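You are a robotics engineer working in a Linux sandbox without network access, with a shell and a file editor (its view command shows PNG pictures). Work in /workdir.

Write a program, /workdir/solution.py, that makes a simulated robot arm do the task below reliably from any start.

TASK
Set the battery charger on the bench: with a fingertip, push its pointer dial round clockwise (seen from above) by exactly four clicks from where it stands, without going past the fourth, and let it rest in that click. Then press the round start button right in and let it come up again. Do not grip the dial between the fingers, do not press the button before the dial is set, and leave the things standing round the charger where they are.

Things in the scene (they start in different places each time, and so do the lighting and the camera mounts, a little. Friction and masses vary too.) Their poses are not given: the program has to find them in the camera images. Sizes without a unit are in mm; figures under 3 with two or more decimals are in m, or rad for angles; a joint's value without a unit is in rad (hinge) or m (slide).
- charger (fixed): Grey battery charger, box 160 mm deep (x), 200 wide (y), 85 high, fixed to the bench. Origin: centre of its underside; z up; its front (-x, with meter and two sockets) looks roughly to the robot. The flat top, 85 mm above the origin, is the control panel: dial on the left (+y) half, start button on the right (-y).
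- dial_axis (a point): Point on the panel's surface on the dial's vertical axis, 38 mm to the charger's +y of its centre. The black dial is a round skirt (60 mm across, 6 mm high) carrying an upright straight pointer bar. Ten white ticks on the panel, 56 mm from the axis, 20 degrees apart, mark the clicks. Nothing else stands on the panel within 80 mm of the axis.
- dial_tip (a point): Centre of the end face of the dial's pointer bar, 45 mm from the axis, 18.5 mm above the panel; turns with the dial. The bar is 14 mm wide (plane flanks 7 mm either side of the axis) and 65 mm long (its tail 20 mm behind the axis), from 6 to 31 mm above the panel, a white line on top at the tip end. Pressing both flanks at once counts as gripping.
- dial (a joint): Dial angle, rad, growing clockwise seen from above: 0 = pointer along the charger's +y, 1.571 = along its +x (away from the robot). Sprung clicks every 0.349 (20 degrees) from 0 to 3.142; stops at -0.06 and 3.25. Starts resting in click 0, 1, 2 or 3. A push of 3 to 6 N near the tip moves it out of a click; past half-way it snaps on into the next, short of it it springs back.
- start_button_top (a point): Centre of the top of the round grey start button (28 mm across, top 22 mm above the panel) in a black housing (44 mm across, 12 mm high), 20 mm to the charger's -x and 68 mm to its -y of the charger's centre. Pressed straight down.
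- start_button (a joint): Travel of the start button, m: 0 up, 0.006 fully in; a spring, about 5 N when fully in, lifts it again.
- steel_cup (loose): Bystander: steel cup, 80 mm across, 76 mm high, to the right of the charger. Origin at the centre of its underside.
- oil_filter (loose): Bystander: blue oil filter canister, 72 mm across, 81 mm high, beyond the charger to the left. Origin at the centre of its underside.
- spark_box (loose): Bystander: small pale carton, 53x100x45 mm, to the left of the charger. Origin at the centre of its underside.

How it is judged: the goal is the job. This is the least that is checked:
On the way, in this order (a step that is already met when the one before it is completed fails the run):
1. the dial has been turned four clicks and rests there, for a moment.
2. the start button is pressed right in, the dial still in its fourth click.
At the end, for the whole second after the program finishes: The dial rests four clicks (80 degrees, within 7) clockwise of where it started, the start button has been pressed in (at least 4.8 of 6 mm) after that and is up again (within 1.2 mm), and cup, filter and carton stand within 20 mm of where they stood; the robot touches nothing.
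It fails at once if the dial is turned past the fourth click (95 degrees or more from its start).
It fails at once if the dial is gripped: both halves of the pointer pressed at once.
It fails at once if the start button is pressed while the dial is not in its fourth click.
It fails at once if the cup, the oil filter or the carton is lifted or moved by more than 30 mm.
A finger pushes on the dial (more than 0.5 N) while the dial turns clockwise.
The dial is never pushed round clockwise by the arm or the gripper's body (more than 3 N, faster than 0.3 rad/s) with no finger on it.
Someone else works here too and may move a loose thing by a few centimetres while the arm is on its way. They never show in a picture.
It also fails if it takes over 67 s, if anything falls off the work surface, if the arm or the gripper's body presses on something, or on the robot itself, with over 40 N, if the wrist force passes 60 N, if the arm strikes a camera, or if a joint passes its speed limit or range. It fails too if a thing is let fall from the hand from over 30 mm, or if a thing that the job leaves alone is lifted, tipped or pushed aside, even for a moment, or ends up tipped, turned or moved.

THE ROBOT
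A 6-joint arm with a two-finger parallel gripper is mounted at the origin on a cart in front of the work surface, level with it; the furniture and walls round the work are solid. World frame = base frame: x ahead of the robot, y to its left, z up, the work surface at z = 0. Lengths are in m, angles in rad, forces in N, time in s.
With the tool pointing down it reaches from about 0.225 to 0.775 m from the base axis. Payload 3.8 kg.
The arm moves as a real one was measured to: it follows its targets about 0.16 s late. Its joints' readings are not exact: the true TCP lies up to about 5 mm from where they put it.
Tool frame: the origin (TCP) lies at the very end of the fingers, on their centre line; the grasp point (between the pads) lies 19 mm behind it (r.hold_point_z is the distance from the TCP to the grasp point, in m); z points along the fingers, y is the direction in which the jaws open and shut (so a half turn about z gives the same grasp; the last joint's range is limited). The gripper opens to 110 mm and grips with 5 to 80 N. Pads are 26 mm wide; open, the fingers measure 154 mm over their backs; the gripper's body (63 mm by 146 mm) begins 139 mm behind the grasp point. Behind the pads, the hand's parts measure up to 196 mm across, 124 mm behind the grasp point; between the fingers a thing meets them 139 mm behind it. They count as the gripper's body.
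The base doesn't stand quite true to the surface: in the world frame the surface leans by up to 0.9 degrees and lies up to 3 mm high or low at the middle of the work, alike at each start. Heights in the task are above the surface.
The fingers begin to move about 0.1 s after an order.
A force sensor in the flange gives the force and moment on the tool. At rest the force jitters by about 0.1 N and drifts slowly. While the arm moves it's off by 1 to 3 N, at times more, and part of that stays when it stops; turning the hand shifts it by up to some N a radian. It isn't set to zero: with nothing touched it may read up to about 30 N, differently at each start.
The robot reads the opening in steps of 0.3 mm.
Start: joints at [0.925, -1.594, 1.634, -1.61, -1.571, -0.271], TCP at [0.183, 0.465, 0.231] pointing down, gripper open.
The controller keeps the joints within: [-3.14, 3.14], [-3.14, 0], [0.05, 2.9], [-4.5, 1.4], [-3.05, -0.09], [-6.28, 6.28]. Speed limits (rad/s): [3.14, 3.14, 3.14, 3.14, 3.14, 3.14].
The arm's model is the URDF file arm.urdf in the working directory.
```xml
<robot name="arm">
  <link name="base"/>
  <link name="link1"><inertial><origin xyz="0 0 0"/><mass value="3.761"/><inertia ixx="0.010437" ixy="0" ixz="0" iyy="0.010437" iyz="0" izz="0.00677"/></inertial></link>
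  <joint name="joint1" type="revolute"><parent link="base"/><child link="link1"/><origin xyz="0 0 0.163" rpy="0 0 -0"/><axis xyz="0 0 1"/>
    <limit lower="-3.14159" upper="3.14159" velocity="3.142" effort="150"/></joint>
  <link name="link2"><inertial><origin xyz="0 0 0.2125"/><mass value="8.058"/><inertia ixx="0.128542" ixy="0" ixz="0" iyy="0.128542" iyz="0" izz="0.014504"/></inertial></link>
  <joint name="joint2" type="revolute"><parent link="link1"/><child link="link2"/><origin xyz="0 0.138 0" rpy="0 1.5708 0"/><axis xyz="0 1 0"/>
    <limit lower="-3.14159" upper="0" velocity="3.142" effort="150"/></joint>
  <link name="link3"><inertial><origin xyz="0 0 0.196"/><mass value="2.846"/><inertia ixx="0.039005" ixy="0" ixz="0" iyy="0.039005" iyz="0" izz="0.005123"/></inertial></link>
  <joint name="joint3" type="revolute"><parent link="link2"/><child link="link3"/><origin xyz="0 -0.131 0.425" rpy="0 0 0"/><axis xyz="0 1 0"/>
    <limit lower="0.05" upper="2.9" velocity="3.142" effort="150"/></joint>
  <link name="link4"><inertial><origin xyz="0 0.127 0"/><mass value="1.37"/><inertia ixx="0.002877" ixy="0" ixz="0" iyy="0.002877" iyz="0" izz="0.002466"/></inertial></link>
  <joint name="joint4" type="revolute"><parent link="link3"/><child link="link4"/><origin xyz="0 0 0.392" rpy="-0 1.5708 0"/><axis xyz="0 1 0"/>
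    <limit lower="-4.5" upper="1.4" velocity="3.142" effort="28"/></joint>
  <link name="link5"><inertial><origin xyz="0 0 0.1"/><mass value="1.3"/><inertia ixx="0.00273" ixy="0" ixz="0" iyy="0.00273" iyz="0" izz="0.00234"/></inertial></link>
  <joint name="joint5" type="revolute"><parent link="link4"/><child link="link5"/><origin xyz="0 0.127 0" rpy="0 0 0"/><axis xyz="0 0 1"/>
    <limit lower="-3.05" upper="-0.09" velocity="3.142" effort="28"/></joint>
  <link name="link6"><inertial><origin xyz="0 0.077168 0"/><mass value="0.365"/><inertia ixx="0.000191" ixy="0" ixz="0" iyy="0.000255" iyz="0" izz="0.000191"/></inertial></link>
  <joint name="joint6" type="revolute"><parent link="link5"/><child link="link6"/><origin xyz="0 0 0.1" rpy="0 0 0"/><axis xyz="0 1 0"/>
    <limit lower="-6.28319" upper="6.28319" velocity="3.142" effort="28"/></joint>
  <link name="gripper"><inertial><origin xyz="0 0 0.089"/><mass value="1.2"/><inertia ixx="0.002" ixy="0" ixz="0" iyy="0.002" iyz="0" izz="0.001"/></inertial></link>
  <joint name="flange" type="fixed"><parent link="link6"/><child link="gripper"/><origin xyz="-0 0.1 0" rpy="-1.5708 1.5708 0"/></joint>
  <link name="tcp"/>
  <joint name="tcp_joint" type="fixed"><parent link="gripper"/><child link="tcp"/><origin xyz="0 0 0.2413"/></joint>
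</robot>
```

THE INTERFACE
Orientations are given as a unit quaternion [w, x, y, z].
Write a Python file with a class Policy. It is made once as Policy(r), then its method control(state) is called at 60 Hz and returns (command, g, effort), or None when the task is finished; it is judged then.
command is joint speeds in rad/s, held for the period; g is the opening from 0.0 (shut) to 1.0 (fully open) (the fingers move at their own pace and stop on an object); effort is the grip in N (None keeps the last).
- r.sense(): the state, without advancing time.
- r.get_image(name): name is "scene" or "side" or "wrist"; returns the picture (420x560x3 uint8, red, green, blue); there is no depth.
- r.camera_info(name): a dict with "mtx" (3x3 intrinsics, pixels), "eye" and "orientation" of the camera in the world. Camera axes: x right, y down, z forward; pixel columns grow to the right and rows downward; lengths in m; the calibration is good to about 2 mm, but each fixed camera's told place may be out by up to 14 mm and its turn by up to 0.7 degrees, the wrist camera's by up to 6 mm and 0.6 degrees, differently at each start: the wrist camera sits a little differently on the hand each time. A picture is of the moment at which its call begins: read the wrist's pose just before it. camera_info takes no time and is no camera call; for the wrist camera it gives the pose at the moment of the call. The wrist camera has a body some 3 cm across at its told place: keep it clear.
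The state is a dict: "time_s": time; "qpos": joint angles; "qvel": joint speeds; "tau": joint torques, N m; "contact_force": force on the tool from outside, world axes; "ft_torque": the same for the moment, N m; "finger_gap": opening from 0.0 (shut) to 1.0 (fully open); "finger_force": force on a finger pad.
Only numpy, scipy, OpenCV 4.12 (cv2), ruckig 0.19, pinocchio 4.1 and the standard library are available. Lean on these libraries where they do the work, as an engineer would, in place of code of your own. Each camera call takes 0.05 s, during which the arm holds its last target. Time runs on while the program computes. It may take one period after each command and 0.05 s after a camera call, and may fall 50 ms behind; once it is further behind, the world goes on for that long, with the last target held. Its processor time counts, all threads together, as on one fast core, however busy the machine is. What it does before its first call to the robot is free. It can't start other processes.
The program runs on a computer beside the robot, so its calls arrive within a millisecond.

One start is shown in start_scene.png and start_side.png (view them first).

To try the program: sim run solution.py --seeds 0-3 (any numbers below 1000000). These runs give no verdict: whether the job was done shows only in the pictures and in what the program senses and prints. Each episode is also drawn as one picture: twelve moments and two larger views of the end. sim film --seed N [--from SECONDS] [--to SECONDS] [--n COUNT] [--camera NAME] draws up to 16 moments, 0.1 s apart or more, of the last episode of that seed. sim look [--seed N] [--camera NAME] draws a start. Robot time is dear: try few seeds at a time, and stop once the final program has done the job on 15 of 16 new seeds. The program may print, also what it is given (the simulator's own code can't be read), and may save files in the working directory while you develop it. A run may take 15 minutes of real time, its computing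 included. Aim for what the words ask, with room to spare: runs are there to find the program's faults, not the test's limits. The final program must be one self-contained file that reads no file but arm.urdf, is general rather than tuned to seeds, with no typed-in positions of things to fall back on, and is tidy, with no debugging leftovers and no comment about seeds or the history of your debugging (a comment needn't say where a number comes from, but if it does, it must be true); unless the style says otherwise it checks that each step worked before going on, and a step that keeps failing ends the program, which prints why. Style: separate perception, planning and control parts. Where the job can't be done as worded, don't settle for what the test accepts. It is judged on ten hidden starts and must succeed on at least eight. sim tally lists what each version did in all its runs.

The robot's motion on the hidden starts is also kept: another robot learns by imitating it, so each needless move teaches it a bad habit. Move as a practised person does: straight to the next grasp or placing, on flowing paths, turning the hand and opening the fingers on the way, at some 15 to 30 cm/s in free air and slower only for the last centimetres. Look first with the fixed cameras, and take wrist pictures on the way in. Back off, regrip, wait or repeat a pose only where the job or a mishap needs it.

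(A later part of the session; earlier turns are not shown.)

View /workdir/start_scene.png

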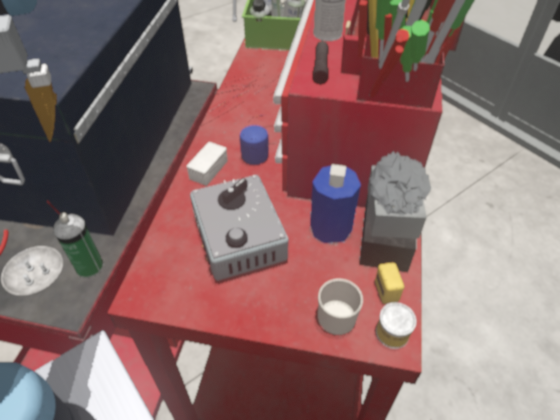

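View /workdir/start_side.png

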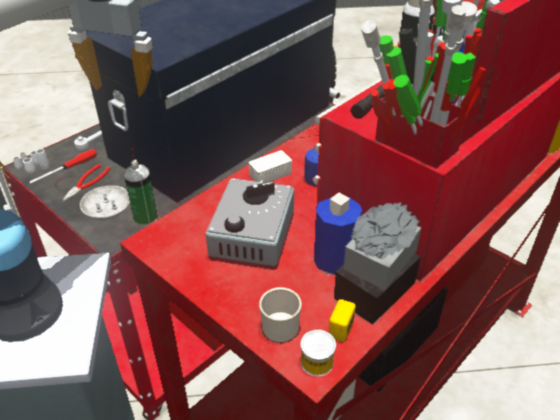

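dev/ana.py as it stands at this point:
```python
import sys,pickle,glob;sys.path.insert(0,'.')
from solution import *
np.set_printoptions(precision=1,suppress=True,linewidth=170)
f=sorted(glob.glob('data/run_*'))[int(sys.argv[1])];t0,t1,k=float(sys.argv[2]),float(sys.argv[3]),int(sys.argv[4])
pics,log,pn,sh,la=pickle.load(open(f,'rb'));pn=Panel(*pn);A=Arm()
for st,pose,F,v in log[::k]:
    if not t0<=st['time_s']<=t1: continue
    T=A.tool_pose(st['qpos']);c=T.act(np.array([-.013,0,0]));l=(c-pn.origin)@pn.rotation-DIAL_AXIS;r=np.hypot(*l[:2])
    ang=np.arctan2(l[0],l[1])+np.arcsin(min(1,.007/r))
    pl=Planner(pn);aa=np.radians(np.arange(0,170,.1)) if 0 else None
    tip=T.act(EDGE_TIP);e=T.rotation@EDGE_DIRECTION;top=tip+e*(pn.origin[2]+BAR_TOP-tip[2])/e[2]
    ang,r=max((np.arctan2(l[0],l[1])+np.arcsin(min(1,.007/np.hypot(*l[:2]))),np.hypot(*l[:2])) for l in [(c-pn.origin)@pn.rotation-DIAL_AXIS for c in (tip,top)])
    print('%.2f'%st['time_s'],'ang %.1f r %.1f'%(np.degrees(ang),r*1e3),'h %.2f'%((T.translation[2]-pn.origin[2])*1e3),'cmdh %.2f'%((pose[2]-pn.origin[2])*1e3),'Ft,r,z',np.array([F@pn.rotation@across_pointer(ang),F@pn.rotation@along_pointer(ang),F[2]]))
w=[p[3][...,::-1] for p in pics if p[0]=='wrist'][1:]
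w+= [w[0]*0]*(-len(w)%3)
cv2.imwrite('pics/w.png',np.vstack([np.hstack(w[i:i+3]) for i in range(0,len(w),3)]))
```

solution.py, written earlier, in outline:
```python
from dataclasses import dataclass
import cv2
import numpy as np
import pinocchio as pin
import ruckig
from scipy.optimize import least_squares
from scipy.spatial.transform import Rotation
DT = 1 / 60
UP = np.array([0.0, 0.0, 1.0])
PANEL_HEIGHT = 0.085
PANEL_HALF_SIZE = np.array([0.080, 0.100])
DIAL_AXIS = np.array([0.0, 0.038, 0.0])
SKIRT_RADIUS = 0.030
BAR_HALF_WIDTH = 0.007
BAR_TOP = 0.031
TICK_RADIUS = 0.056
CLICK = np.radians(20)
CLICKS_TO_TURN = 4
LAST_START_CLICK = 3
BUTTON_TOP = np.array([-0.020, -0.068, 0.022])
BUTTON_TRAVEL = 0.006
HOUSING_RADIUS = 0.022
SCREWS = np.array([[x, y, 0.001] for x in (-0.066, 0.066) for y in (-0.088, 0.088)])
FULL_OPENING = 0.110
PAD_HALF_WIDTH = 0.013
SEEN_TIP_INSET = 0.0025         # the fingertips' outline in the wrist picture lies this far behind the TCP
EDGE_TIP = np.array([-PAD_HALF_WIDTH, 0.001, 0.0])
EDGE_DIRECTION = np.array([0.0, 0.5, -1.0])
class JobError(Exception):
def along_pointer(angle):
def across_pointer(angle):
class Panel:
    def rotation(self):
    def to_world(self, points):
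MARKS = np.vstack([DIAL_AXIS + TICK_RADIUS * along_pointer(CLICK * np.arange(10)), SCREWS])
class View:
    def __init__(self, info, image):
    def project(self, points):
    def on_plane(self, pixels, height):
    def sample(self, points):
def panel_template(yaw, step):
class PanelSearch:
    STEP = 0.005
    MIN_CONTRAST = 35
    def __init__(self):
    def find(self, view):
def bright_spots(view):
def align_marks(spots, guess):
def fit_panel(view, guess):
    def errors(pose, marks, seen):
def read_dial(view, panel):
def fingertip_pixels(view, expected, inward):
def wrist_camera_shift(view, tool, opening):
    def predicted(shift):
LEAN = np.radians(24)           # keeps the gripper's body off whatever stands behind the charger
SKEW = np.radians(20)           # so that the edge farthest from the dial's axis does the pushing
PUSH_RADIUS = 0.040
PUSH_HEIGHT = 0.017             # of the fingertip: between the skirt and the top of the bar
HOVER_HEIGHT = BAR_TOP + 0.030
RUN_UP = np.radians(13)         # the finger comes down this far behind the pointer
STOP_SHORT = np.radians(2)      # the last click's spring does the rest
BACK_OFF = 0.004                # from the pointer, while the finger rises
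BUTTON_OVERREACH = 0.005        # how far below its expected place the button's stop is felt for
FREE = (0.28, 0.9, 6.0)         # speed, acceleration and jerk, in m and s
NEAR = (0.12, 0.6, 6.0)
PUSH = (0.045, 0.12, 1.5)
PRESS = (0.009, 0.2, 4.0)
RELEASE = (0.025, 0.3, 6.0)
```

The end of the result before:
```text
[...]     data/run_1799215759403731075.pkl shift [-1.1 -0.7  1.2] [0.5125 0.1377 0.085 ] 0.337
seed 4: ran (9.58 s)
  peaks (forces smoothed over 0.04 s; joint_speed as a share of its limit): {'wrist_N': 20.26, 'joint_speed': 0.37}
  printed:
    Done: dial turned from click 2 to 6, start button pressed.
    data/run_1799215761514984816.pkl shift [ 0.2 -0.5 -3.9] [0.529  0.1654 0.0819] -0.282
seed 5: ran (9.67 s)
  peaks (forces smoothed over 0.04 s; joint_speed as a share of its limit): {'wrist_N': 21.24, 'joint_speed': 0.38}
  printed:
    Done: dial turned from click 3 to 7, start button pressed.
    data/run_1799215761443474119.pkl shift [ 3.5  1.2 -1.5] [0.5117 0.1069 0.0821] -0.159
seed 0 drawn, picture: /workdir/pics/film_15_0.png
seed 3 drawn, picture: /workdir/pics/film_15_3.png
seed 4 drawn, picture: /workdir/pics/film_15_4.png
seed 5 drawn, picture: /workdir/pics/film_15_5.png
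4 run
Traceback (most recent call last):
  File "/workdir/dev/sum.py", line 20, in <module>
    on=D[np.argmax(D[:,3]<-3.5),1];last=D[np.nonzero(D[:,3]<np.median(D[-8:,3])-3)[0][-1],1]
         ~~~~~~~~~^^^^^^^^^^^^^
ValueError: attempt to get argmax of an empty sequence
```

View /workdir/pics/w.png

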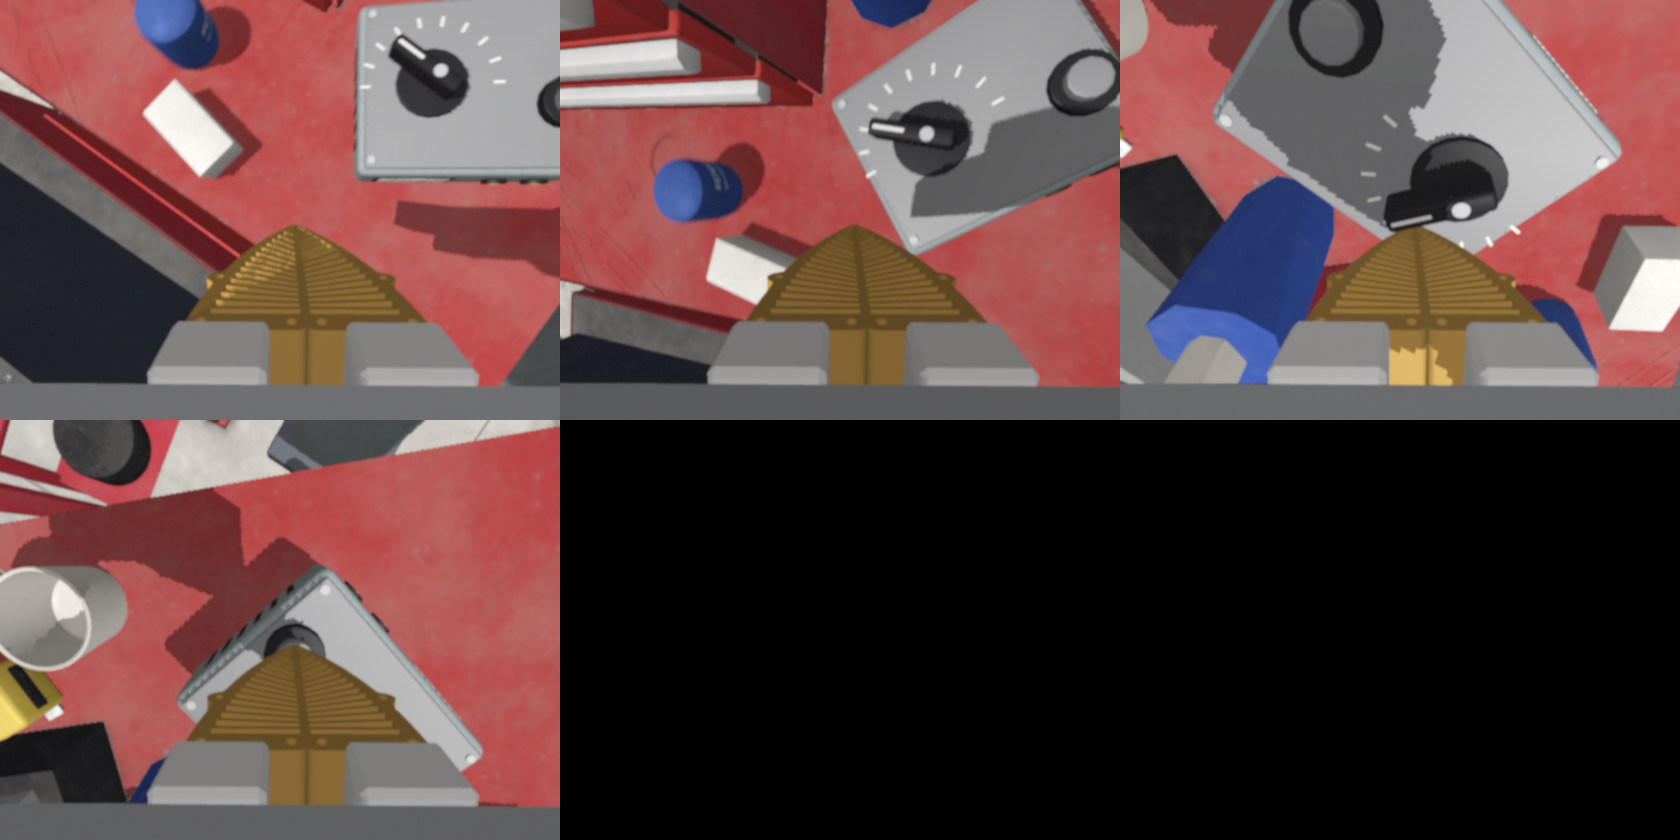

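```bash
cd /workdir; python3 - <<'E'
import pickle,glob,numpy as np
np.set_printoptions(precision=1,suppress=True,linewidth=190)
fs=sorted(glob.glob('data/run_*'))[-4:]
for st,pose,F,v in pickle.load(open(fs[0],'rb'))[1][::3]: print('%.2f'%st['time_s'],F,st['contact_force'],np.degrees(pose[3:]))
E
python3 dev/sum.py 3; python3 dev/ana.py -1 1 20 4
```

View /workdir/pics/film_15_5.png

```text
0.00 [0. 0. 0.] [  3.9   7.  -11.7] [68.5  0. ]
0.20 [-0.1  0.  -0.1] [  3.6   6.9 -12. ] [68.4  0. ]
0.25 [-0.1 -0.1 -0. ] [  3.7   6.8 -11.7] [68.   0.1]
0.30 [-0.3 -0.3  0.2] [  3.4   6.9 -11.5] [67.   0.3]
0.35 [-0.7  0.3  0.3] [  3.3   7.6 -11.2] [65.3  0.6]
0.40 [-1.   0.4  0.6] [  2.9   7.4 -11. ] [62.8  1.1]
0.45 [-1.   0.5  0.3] [  3.    7.5 -11.2] [59.7  1.8]
0.50 [-0.7  0.6  0.2] [  3.1   7.6 -11.2] [55.8  2.5]
0.55 [-0.8  1.2 -0.5] [  3.1   7.9 -12.2] [51.5  3.4]
0.60 [-1.1  0.5 -0. ] [  3.3   7.1 -11.2] [46.9  4.3]
0.65 [0.2 1.2 0.4] [  4.2   8.3 -10.9] [42.3  5.2]
0.70 [0.1 0.1 0.5] [  4.4   6.7 -11.3] [37.8  6.1]
0.75 [ 1.1 -0.9  0.7] [  4.8   5.9 -10.4] [33.2  7. ]
0.80 [ 1.8 -0.5  0.6] [  6.1   6.3 -11.5] [28.6  7.9]
0.85 [ 2.8 -2.   1.2] [  7.7   4.6 -10.7] [24.1  8.8]
0.90 [ 3.2 -2.3  0.6] [  7.4   4.7 -11. ] [19.5  9.7]
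0.95 [ 3.8 -2.9  0.2] [  7.6   3.7 -11.1] [14.9 10.6]
1.00 [ 4.5 -3.   0.4] [  8.6   4.2 -11.2] [10.3 11.5]
1.05 [ 5.1 -3.1  1.7] [  9.    3.5 -10.4] [ 5.8 12.4]
1.10 [ 5.3 -3.6  1.4] [  9.4   3.  -10.6] [ 1.2 13.3]
1.15 [ 6.2 -4.3  1.3] [ 10.2   2.2 -10.2] [-3.4 14.2]
1.20 [ 6.6 -4.9  1.4] [ 10.8   2.5 -10.5] [-8.  15.1]
1.25 [ 5.9 -6.   1.8] [ 9.7  0.7 -9.6] [-12.5  16. ]
1.30 [ 5.2 -6.6  2. ] [ 9.1  0.2 -9.9] [-17.1  16.9]
1.35 [ 5.6 -7.   1.3] [  9.9   0.  -10.9] [-21.7  17.8]
1.45 [  8.2 -10.6   1.3] [ 12.   -3.9 -10.5] [-24.7  18.4]
731075 sh [-1.1 -0.7  1.2] pos [512.5 137.7  85. ] yaw 19 | on 23.4 snap 94.2 end 98.0 Fmax 16 | stop 12.5 F 21 spring 3.3 T 8.6
       w [ 0.7  0.5 -1.3] 20.2 | w [-0.  0.  0.] 19.5 | w [-0.5 -1.3 -0.7] 97.5
474119 sh [ 3.5  1.2 -1.5] pos [511.7 106.9  82.1] yaw -9 | on 62.9 snap 134.5 end 138.0 Fmax 12 | stop 15.6 F 21 spring 3.0 T 8.4
       w [-0.   0.4  0.9] 59.0 | w [ 0. -0. -0.] 60.0 | w [-0.2  0.1  0.2] 137.3
984816 sh [ 0.2 -0.5 -3.9] pos [529.  165.4  81.9] yaw -16 | on 42.1 snap 115.0 end 118.0 Fmax 15 | stop 15.9 F 21 spring 3.2 T 8.3
       w [0.2 1.1 0.4] 39.5 | w [ 0. -0. -0.] 39.8 | w [-1.5 -0.6  0.6] 115.8
1.02 ang -63.8 r 307.9 h 122.70 cmdh 113.30 Ft,r,z [ 2.1  3.  -0.9]
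1.08 ang -63.2 r 288.7 h 119.02 cmdh 109.63 Ft,r,z [3.2 3.2 0.9]
1.15 ang -62.5 r 269.6 h 115.35 cmdh 105.96 Ft,r,z [3.  3.6 0. ]
1.22 ang -61.8 r 250.6 h 111.66 cmdh 102.29 Ft,r,z [ 2.5  3.2 -1. ]
1.28 ang -60.9 r 231.6 h 107.98 cmdh 98.62 Ft,r,z [ 3.2  3.7 -0.4]
1.35 ang -60.0 r 212.8 h 104.31 cmdh 94.95 Ft,r,z [ 3.7  3.5 -0.3]
1.42 ang -58.8 r 194.1 h 100.64 cmdh 91.28 Ft,r,z [ 4.   3.1 -0.9]
1.48 ang -57.5 r 175.6 h 96.89 cmdh 87.61 Ft,r,z [ 4.2  4.  -2.1]
1.55 ang -55.9 r 157.2 h 93.26 cmdh 83.94 Ft,r,z [ 3.6  4.  -0.9]
1.67 ang -52.3 r 126.8 h 87.00 cmdh 80.23 Ft,r,z [ 4.6  2.5 -0.4]
1.73 ang -50.3 r 113.8 h 84.35 cmdh 76.15 Ft,r,z [ 4.   4.5 -0.3]
1.80 ang -47.1 r 100.0 h 81.56 cmdh 71.67 Ft,r,z [4.4 5.  0.1]
1.87 ang -41.8 r 84.7 h 78.12 cmdh 67.53 Ft,r,z [5.  5.6 0.1]
1.93 ang -33.3 r 69.6 h 74.05 cmdh 64.53 Ft,r,z [4.5 4.8 0.2]
2.05 ang -11.3 r 44.6 h 67.54 cmdh 62.57 Ft,r,z [ 1.8 -0.5 -0.4]
2.12 ang 0.9 r 40.8 h 65.24 cmdh 59.89 Ft,r,z [ 0.1 -0.1  0.2]
2.18 ang 11.6 r 38.8 h 63.33 cmdh 55.45 Ft,r,z [0.7 0.5 0.8]
2.25 ang 19.7 r 37.9 h 60.75 cmdh 48.88 Ft,r,z [0.8 0.8 0.2]
2.32 ang 24.5 r 37.9 h 56.85 cmdh 41.00 Ft,r,z [0.2 0.2 1. ]
2.38 ang 26.6 r 38.3 h 51.38 cmdh 33.00 Ft,r,z [1.1 0.6 0.9]
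2.45 ang 27.3 r 38.8 h 44.60 cmdh 25.58 Ft,r,z [1.2 0.5 0.9]
2.52 ang 27.2 r 39.3 h 37.21 cmdh 20.25 Ft,r,z [0.8 0.8 0.2]
2.58 ang 26.9 r 39.8 h 30.11 cmdh 17.58 Ft,r,z [ 0.7  0.9 -0.1]
2.65 ang 26.9 r 39.7 h 24.33 cmdh 17.00 Ft,r,z [0.5 0.4 0.2]
2.72 ang 27.0 r 39.7 h 20.61 cmdh 17.00 Ft,r,z [ 0.2  0.5 -0.3]
2.78 ang 27.5 r 39.7 h 18.61 cmdh 17.00 Ft,r,z [0.2 0.3 0.2]
2.85 ang 28.5 r 39.7 h 17.69 cmdh 17.00 Ft,r,z [0.7 1.  0.3]
2.92 ang 30.2 r 39.8 h 17.30 cmdh 17.00 Ft,r,z [0.3 0.9 0.5]
2.98 ang 32.5 r 39.9 h 17.15 cmdh 17.00 Ft,r,z [0.  1.  0.2]
3.05 ang 35.6 r 40.5 h 17.07 cmdh 17.00 Ft,r,z [ 0.4  0.5 -0.3]
3.12 ang 39.4 r 40.5 h 17.04 cmdh 17.00 Ft,r,z [0.3 0.9 0.7]
3.18 ang 42.8 r 40.6 h 16.95 cmdh 17.00 Ft,r,z [-5.  -0.4  3. ]
3.25 ang 46.0 r 40.7 h 16.96 cmdh 17.00 Ft,r,z [-9.5 -1.9  4.2]
3.32 ang 49.8 r 40.7 h 16.97 cmdh 17.00 Ft,r,z [-13.1  -1.1   5.1]
3.38 ang 55.2 r 40.6 h 17.16 cmdh 17.00 Ft,r,z [0.2 3.7 1.8]
3.45 ang 60.1 r 40.5 h 17.13 cmdh 17.00 Ft,r,z [1.3 3.6 1.4]
3.52 ang 63.9 r 40.6 h 17.21 cmdh 17.00 Ft,r,z [-4.8  0.7  4.2]
3.58 ang 67.1 r 40.6 h 17.34 cmdh 17.00 Ft,r,z [-8.9  0.9  5.2]
3.65 ang 71.3 r 40.6 h 17.42 cmdh 17.00 Ft,r,z [-11.5   1.9   3.3]
3.72 ang 76.4 r 40.5 h 17.36 cmdh 17.00 Ft,r,z [0.6 3.6 1.8]
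3.78 ang 81.6 r 40.5 h 17.13 cmdh 17.00 Ft,r,z [-0.   4.2  1.3]
3.85 ang 85.2 r 40.5 h 17.30 cmdh 17.00 Ft,r,z [-5.3  2.7  3.8]
3.92 ang 88.4 r 40.5 h 17.62 cmdh 17.00 Ft,r,z [-9.3  1.5  4.1]
3.98 ang 92.6 r 40.5 h 17.75 cmdh 17.00 Ft,r,z [-6.1  4.   4.5]
4.05 ang 97.3 r 40.5 h 17.79 cmdh 17.00 Ft,r,z [-1.8  5.6  3.3]
4.12 ang 102.7 r 40.5 h 17.40 cmdh 17.00 Ft,r,z [0.2 5.7 2.5]
4.18 ang 105.9 r 40.6 h 17.67 cmdh 17.00 Ft,r,z [-4.1  4.8  4.8]
4.25 ang 108.3 r 40.5 h 18.02 cmdh 17.00 Ft,r,z [-8.3  5.2  4.6]
4.32 ang 110.5 r 40.5 h 18.28 cmdh 17.00 Ft,r,z [-7.9  5.3  6.2]
4.38 ang 112.6 r 40.6 h 18.34 cmdh 17.00 Ft,r,z [-7.6  4.9  7.1]
4.45 ang 114.0 r 40.7 h 18.37 cmdh 17.00 Ft,r,z [-5.3  5.1  7.9]
4.52 ang 115.0 r 40.7 h 18.27 cmdh 17.00 Ft,r,z [-3.   5.7  6.1]
4.58 ang 116.8 r 40.7 h 17.56 cmdh 17.00 Ft,r,z [-0.8  6.   1.8]
4.65 ang 117.7 r 40.6 h 17.14 cmdh 17.00 Ft,r,z [-0.3  6.3  1. ]
4.77 ang 117.9 r 40.6 h 17.03 cmdh 17.58 Ft,r,z [-0.   6.2  1. ]
4.83 ang 117.9 r 40.6 h 17.08 cmdh 20.24 Ft,r,z [-0.1  6.4  0.9]
4.90 ang 117.4 r 40.4 h 17.71 cmdh 25.54 Ft,r,z [0.  6.4 0.3]
4.97 ang 115.4 r 40.1 h 19.82 cmdh 32.94 Ft,r,z [ 0.6  6.  -0.1]
5.03 ang 111.3 r 39.6 h 23.95 cmdh 40.90 Ft,r,z [ 0.8  6.1 -0.5]
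5.10 ang 105.1 r 39.4 h 29.91 cmdh 48.76 Ft,r,z [-0.6 -0.1 -0. ]
5.17 ang 98.4 r 39.7 h 36.95 cmdh 55.32 Ft,r,z [-0.5  0.2  0.2]
5.23 ang 98.1 r 39.8 h 44.24 cmdh 59.36 Ft,r,z [0.2 0.9 0.4]
5.30 ang 100.0 r 39.1 h 50.70 cmdh 60.86 Ft,r,z [-0.6  0.2  1.5]
5.37 ang 106.0 r 37.1 h 55.44 cmdh 61.00 Ft,r,z [-0.6 -0.3  1. ]
5.43 ang 118.4 r 34.5 h 58.16 cmdh 61.00 Ft,r,z [-1.2 -0.6  1. ]
5.50 ang 137.7 r 33.8 h 59.38 cmdh 61.00 Ft,r,z [-1.1  0.2  0.8]
5.57 ang 158.5 r 38.1 h 59.87 cmdh 61.00 Ft,r,z [-1.2 -0.9  1. ]
5.63 ang 177.3 r 34.5 h 60.05 cmdh 61.00 Ft,r,z [-1.3 -1.   1. ]
5.70 ang 183.4 r 61.9 h 60.13 cmdh 60.42 Ft,r,z [-1.5 -0.6  1.4]
5.77 ang -164.0 r 65.2 h 60.15 cmdh 57.75 Ft,r,z [-1.1 -0.5  0.9]
5.83 ang -160.7 r 80.2 h 59.63 cmdh 52.42 Ft,r,z [-1.5  0.4  1.4]
5.90 ang -159.3 r 92.9 h 57.66 cmdh 45.00 Ft,r,z [-0.6  0.4  1.1]
5.97 ang -159.1 r 102.6 h 53.67 cmdh 37.02 Ft,r,z [-1.5 -0.   0.4]
6.03 ang -159.7 r 109.4 h 47.71 cmdh 29.77 Ft,r,z [-1.5 -1.   0.5]
6.10 ang -160.9 r 114.0 h 40.88 cmdh 24.77 Ft,r,z [-1.  -0.7  0.3]
6.17 ang -162.1 r 117.1 h 34.15 cmdh 22.42 Ft,r,z [-0.1 -0.1 -0.8]
6.23 ang -162.6 r 118.6 h 28.80 cmdh 21.81 Ft,r,z [-0.2 -0.2  0.1]
6.30 ang -162.5 r 118.9 h 25.26 cmdh 21.23 Ft,r,z [0.4 0.6 0.1]
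6.37 ang -162.5 r 119.0 h 23.29 cmdh 20.63 Ft,r,z [0.2 1.  0.6]
6.43 ang -162.5 r 119.0 h 22.14 cmdh 20.03 Ft,r,z [0.2 0.8 2.2]
6.50 ang -162.5 r 119.0 h 21.31 cmdh 19.43 Ft,r,z [0.8 0.4 2.5]
6.57 ang -162.6 r 119.0 h 20.61 cmdh 18.83 Ft,r,z [1.  0.4 3.3]
6.63 ang -162.6 r 119.0 h 19.98 cmdh 18.23 Ft,r,z [1.  0.7 3.8]
6.70 ang -162.6 r 119.0 h 19.38 cmdh 17.63 Ft,r,z [0.9 0.7 3.9]
6.77 ang -162.6 r 119.0 h 18.78 cmdh 17.03 Ft,r,z [0.9 0.5 4.2]
6.83 ang -162.6 r 119.0 h 18.20 cmdh 16.43 Ft,r,z [1.1 0.4 4.4]
6.90 ang -162.6 r 119.0 h 17.61 cmdh 15.83 Ft,r,z [0.9 0.3 4.8]
6.97 ang -162.6 r 118.9 h 17.04 cmdh 15.23 Ft,r,z [1.1 0.6 5.2]
7.03 ang -162.6 r 118.9 h 16.55 cmdh 14.78 Ft,r,z [2.3 1.4 9.5]
7.10 ang -162.6 r 118.9 h 16.22 cmdh 14.78 Ft,r,z [ 3.7  2.5 14.3]
7.17 ang -162.7 r 118.8 h 16.03 cmdh 14.78 Ft,r,z [ 4.8  3.2 17.6]
7.23 ang -162.7 r 118.8 h 15.95 cmdh 14.78 Ft,r,z [ 5.3  3.3 19. ]
7.30 ang -162.7 r 118.8 h 15.91 cmdh 15.07 Ft,r,z [ 5.3  3.4 19.4]
7.37 ang -162.7 r 118.8 h 15.94 cmdh 16.44 Ft,r,z [ 5.5  3.4 19.4]
7.43 ang -162.6 r 118.8 h 16.20 cmdh 18.11 Ft,r,z [ 4.7  2.9 15.5]
7.50 ang -162.6 r 118.9 h 16.81 cmdh 19.78 Ft,r,z [2.8 1.8 7.5]
7.57 ang -162.6 r 119.0 h 17.80 cmdh 21.34 Ft,r,z [1.4 0.5 4.3]
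7.63 ang -162.6 r 119.0 h 19.20 cmdh 21.93 Ft,r,z [1.3 0.6 3. ]
7.70 ang -162.6 r 119.0 h 20.51 cmdh 22.23 Ft,r,z [1.  0.5 2.2]
7.77 ang -162.6 r 119.0 h 21.36 cmdh 24.27 Ft,r,z [0.8 0.  1.6]
7.83 ang -162.5 r 119.0 h 22.23 cmdh 28.94 Ft,r,z [-0.  -0.4  0.8]
7.90 ang -162.5 r 119.0 h 24.09 cmdh 35.97 Ft,r,z [-0.6 -1.1 -1.2]
7.97 ang -162.5 r 119.1 h 27.74 cmdh 43.94 Ft,r,z [ 0.5 -0.9 -1.4]
8.03 ang -162.0 r 118.4 h 33.35 cmdh 51.52 Ft,r,z [ 0.4 -0.4 -0.8]
8.10 ang -160.6 r 116.5 h 40.16 cmdh 57.19 Ft,r,z [ 0.   0.4 -1.1]
8.17 ang -159.1 r 114.7 h 47.11 cmdh 60.22 Ft,r,z [-0.3  0.3 -0.2]
8.23 ang -157.8 r 113.1 h 52.99 cmdh 60.98 Ft,r,z [ 0.2 -0.5  0.2]
```

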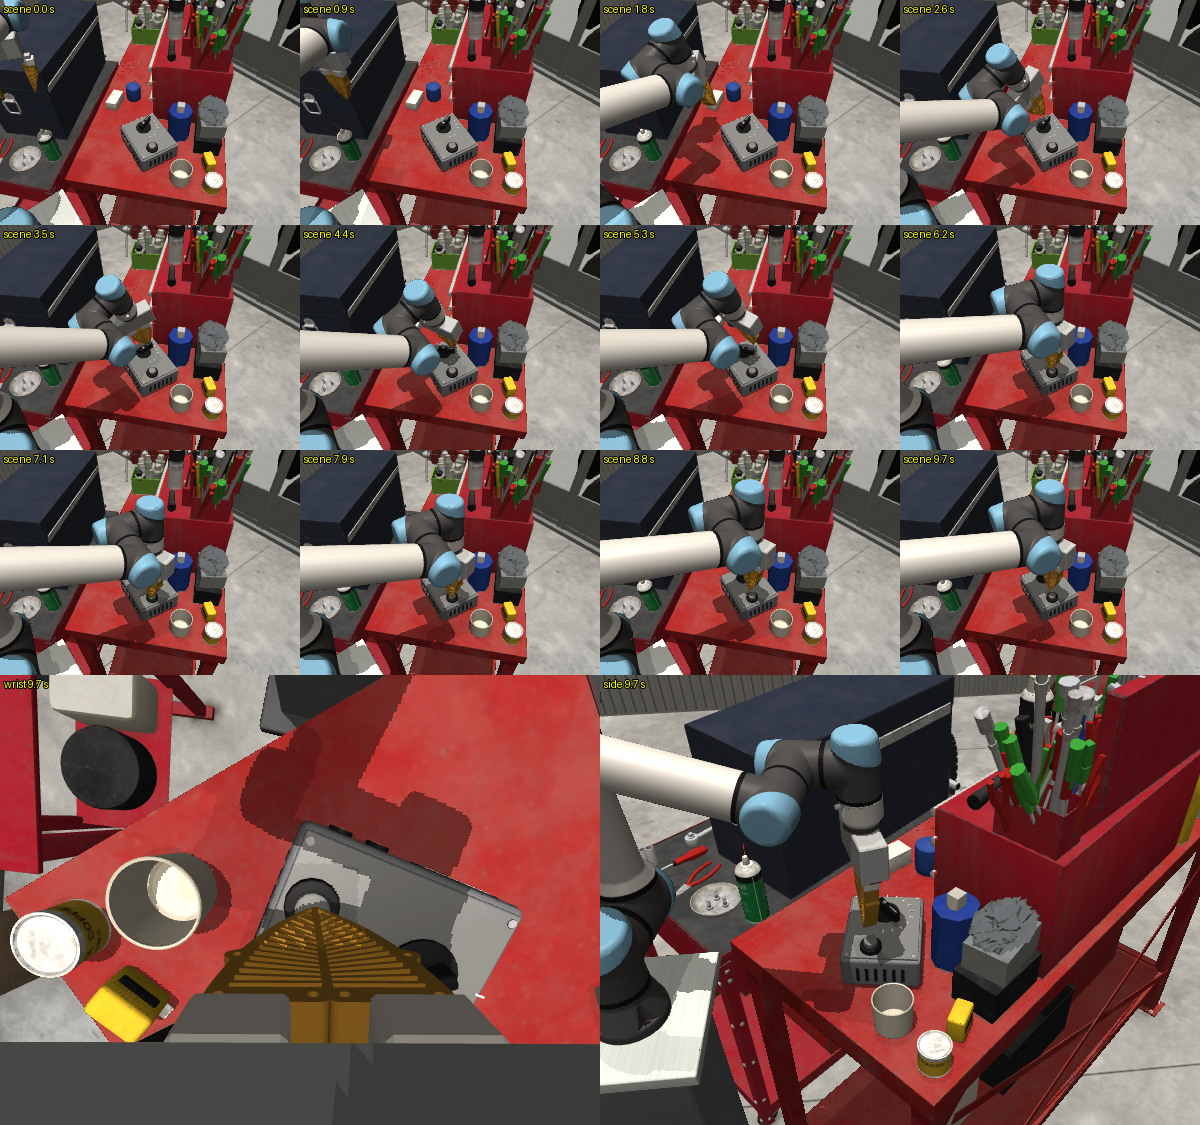

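```bash
cd /workdir; python3 dev/ana.py -3 6.2 20 4 | cut -d' ' -f1,6-; cat > dev/endpic.py <<'E'
import sys,pickle,glob;sys.path.insert(0,'.')
from solution import *
A=Arm();ims=[]
for f in sorted(glob.glob('data/run_*'))[-int(sys.argv[1]):]:
    pics,log,pn,sh,la=pickle.load(open(f,'rb'));pn=Panel(*pn)
    if len(pics)<6: continue
    n,st,ci,im=pics[5];v=View(ci,im);v.eye+=A.tool_pose(st['qpos']).rotation@sh
    p=fit_panel(v,pn) or pn;a=read_dial(v,p);a=round(a/CLICK)*CLICK
    big=cv2.resize(im[...,::-1],None,fx=4,fy=4,interpolation=cv2.INTER_CUBIC)
    for u in v.project(p.to_world(np.vstack([MARKS]+[DIAL_AXIS+BAR_TOP*UP+r*along_pointer(a) for r in (0,.02,.03,.04)]))): cv2.circle(big,tuple(((u+.5)*4-.5).round().astype(int).tolist()),2,(0,0,255),-1)
    ims.append(big[400:1100,850:1650])
ims+=[ims[0]*0]*(len(ims)%2)
cv2.imwrite('pics/w.png',np.vstack([np.hstack(ims[i:i+2]) for i in range(0,len(ims),2)]))
E
python3 dev/endpic.py 5
```

View /workdir/pics/w.png

```text
6.23 h 24.69 cmdh 21.08 Ft,r,z [ 0.5  0.3 -0.2]
6.30 h 22.90 cmdh 20.48 Ft,r,z [-0.4  0.3  0. ]
6.37 h 21.80 cmdh 19.88 Ft,r,z [-0.1 -0.2 -0.3]
6.43 h 20.99 cmdh 19.28 Ft,r,z [-0.2 -0.  -0.1]
6.50 h 20.30 cmdh 18.68 Ft,r,z [-0.1 -0.2  0.3]
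6.57 h 19.68 cmdh 18.08 Ft,r,z [ 0.2 -0.4  1.5]
6.63 h 19.12 cmdh 17.48 Ft,r,z [ 0.  -0.7  2.2]
6.70 h 18.53 cmdh 16.88 Ft,r,z [ 0.7 -0.6  2.6]
6.77 h 17.96 cmdh 16.28 Ft,r,z [ 0.4 -0.6  2.7]
6.83 h 17.37 cmdh 15.68 Ft,r,z [ 1.2 -0.3  3. ]
6.90 h 16.79 cmdh 15.08 Ft,r,z [ 1.2 -0.3  2.9]
6.97 h 16.21 cmdh 14.48 Ft,r,z [ 1.4 -0.5  3.2]
7.03 h 15.62 cmdh 13.88 Ft,r,z [ 1.6 -0.1  3.7]
7.10 h 15.04 cmdh 13.28 Ft,r,z [ 1.7 -0.1  4.1]
7.17 h 14.46 cmdh 12.68 Ft,r,z [1.6 0.  4.1]
7.23 h 13.88 cmdh 12.08 Ft,r,z [1.5 0.1 4.4]
7.30 h 13.31 cmdh 11.48 Ft,r,z [ 2.1 -0.   6.4]
7.37 h 12.96 cmdh 11.33 Ft,r,z [ 4.2 -0.5 11.7]
7.43 h 12.70 cmdh 11.33 Ft,r,z [ 5.8 -0.9 15.7]
7.50 h 12.58 cmdh 11.33 Ft,r,z [ 6.9 -0.7 17.8]
7.57 h 12.54 cmdh 11.36 Ft,r,z [ 7.2 -0.9 18.5]
7.63 h 12.51 cmdh 12.20 Ft,r,z [ 7.2 -0.8 19. ]
7.70 h 12.63 cmdh 13.83 Ft,r,z [ 7.  -0.9 17.8]
7.77 h 13.08 cmdh 15.49 Ft,r,z [ 4.9 -0.6 11.3]
7.83 h 13.81 cmdh 17.16 Ft,r,z [ 1.9 -0.1  3.9]
7.90 h 15.05 cmdh 18.38 Ft,r,z [ 1.6 -0.   3.5]
7.97 h 16.46 cmdh 18.55 Ft,r,z [ 1.2 -0.2  2.7]
8.03 h 17.57 cmdh 19.13 Ft,r,z [ 1.3 -0.   2.2]
8.10 h 18.25 cmdh 21.80 Ft,r,z [0.8 0.  1.3]
8.17 h 19.22 cmdh 27.13 Ft,r,z [0.4 0.1 0.1]
8.23 h 21.43 cmdh 34.55 Ft,r,z [ 0.1  0.  -1.9]
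8.30 h 25.58 cmdh 42.55 Ft,r,z [ 0.1 -0.2 -1.2]
8.37 h 31.58 cmdh 50.30 Ft,r,z [-0.2  0.2 -1. ]
8.43 h 38.63 cmdh 56.40 Ft,r,z [ 0.1  0.4 -1.1]
8.50 h 45.81 cmdh 59.88 Ft,r,z [-0.  -0.  -0.8]
8.57 h 52.03 cmdh 60.95 Ft,r,z [-0.5 -0.1 -0.7]
8.63 h 56.43 cmdh 61.00 Ft,r,z [ 0.1 -0.3 -0.5]
```

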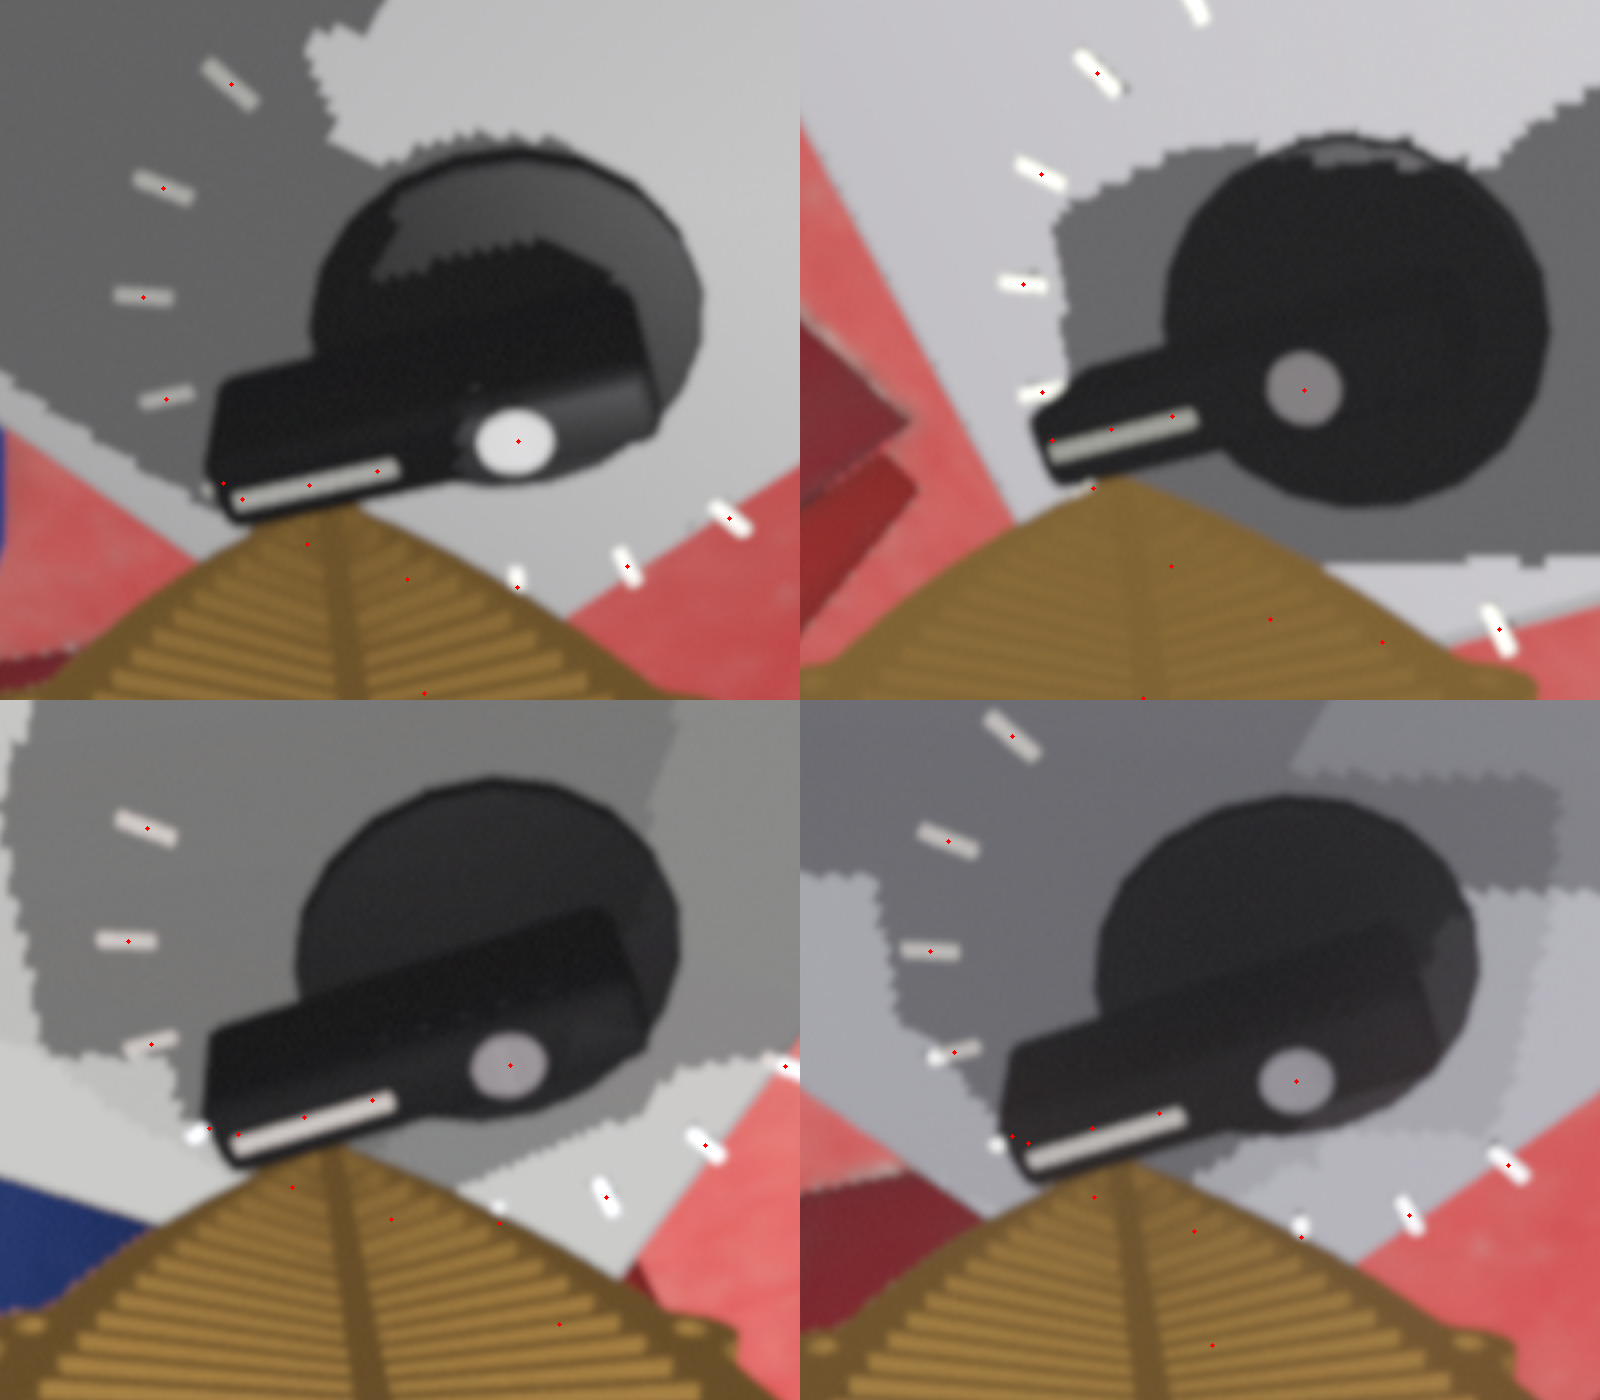

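```bash
cd /workdir; sim film --seed 4 --from 4.3 --to 5.4 --n 12 --camera wrist
```

```text
picture: /workdir/pics/part_0_4.png
```

View /workdir/pics/part_0_4.png

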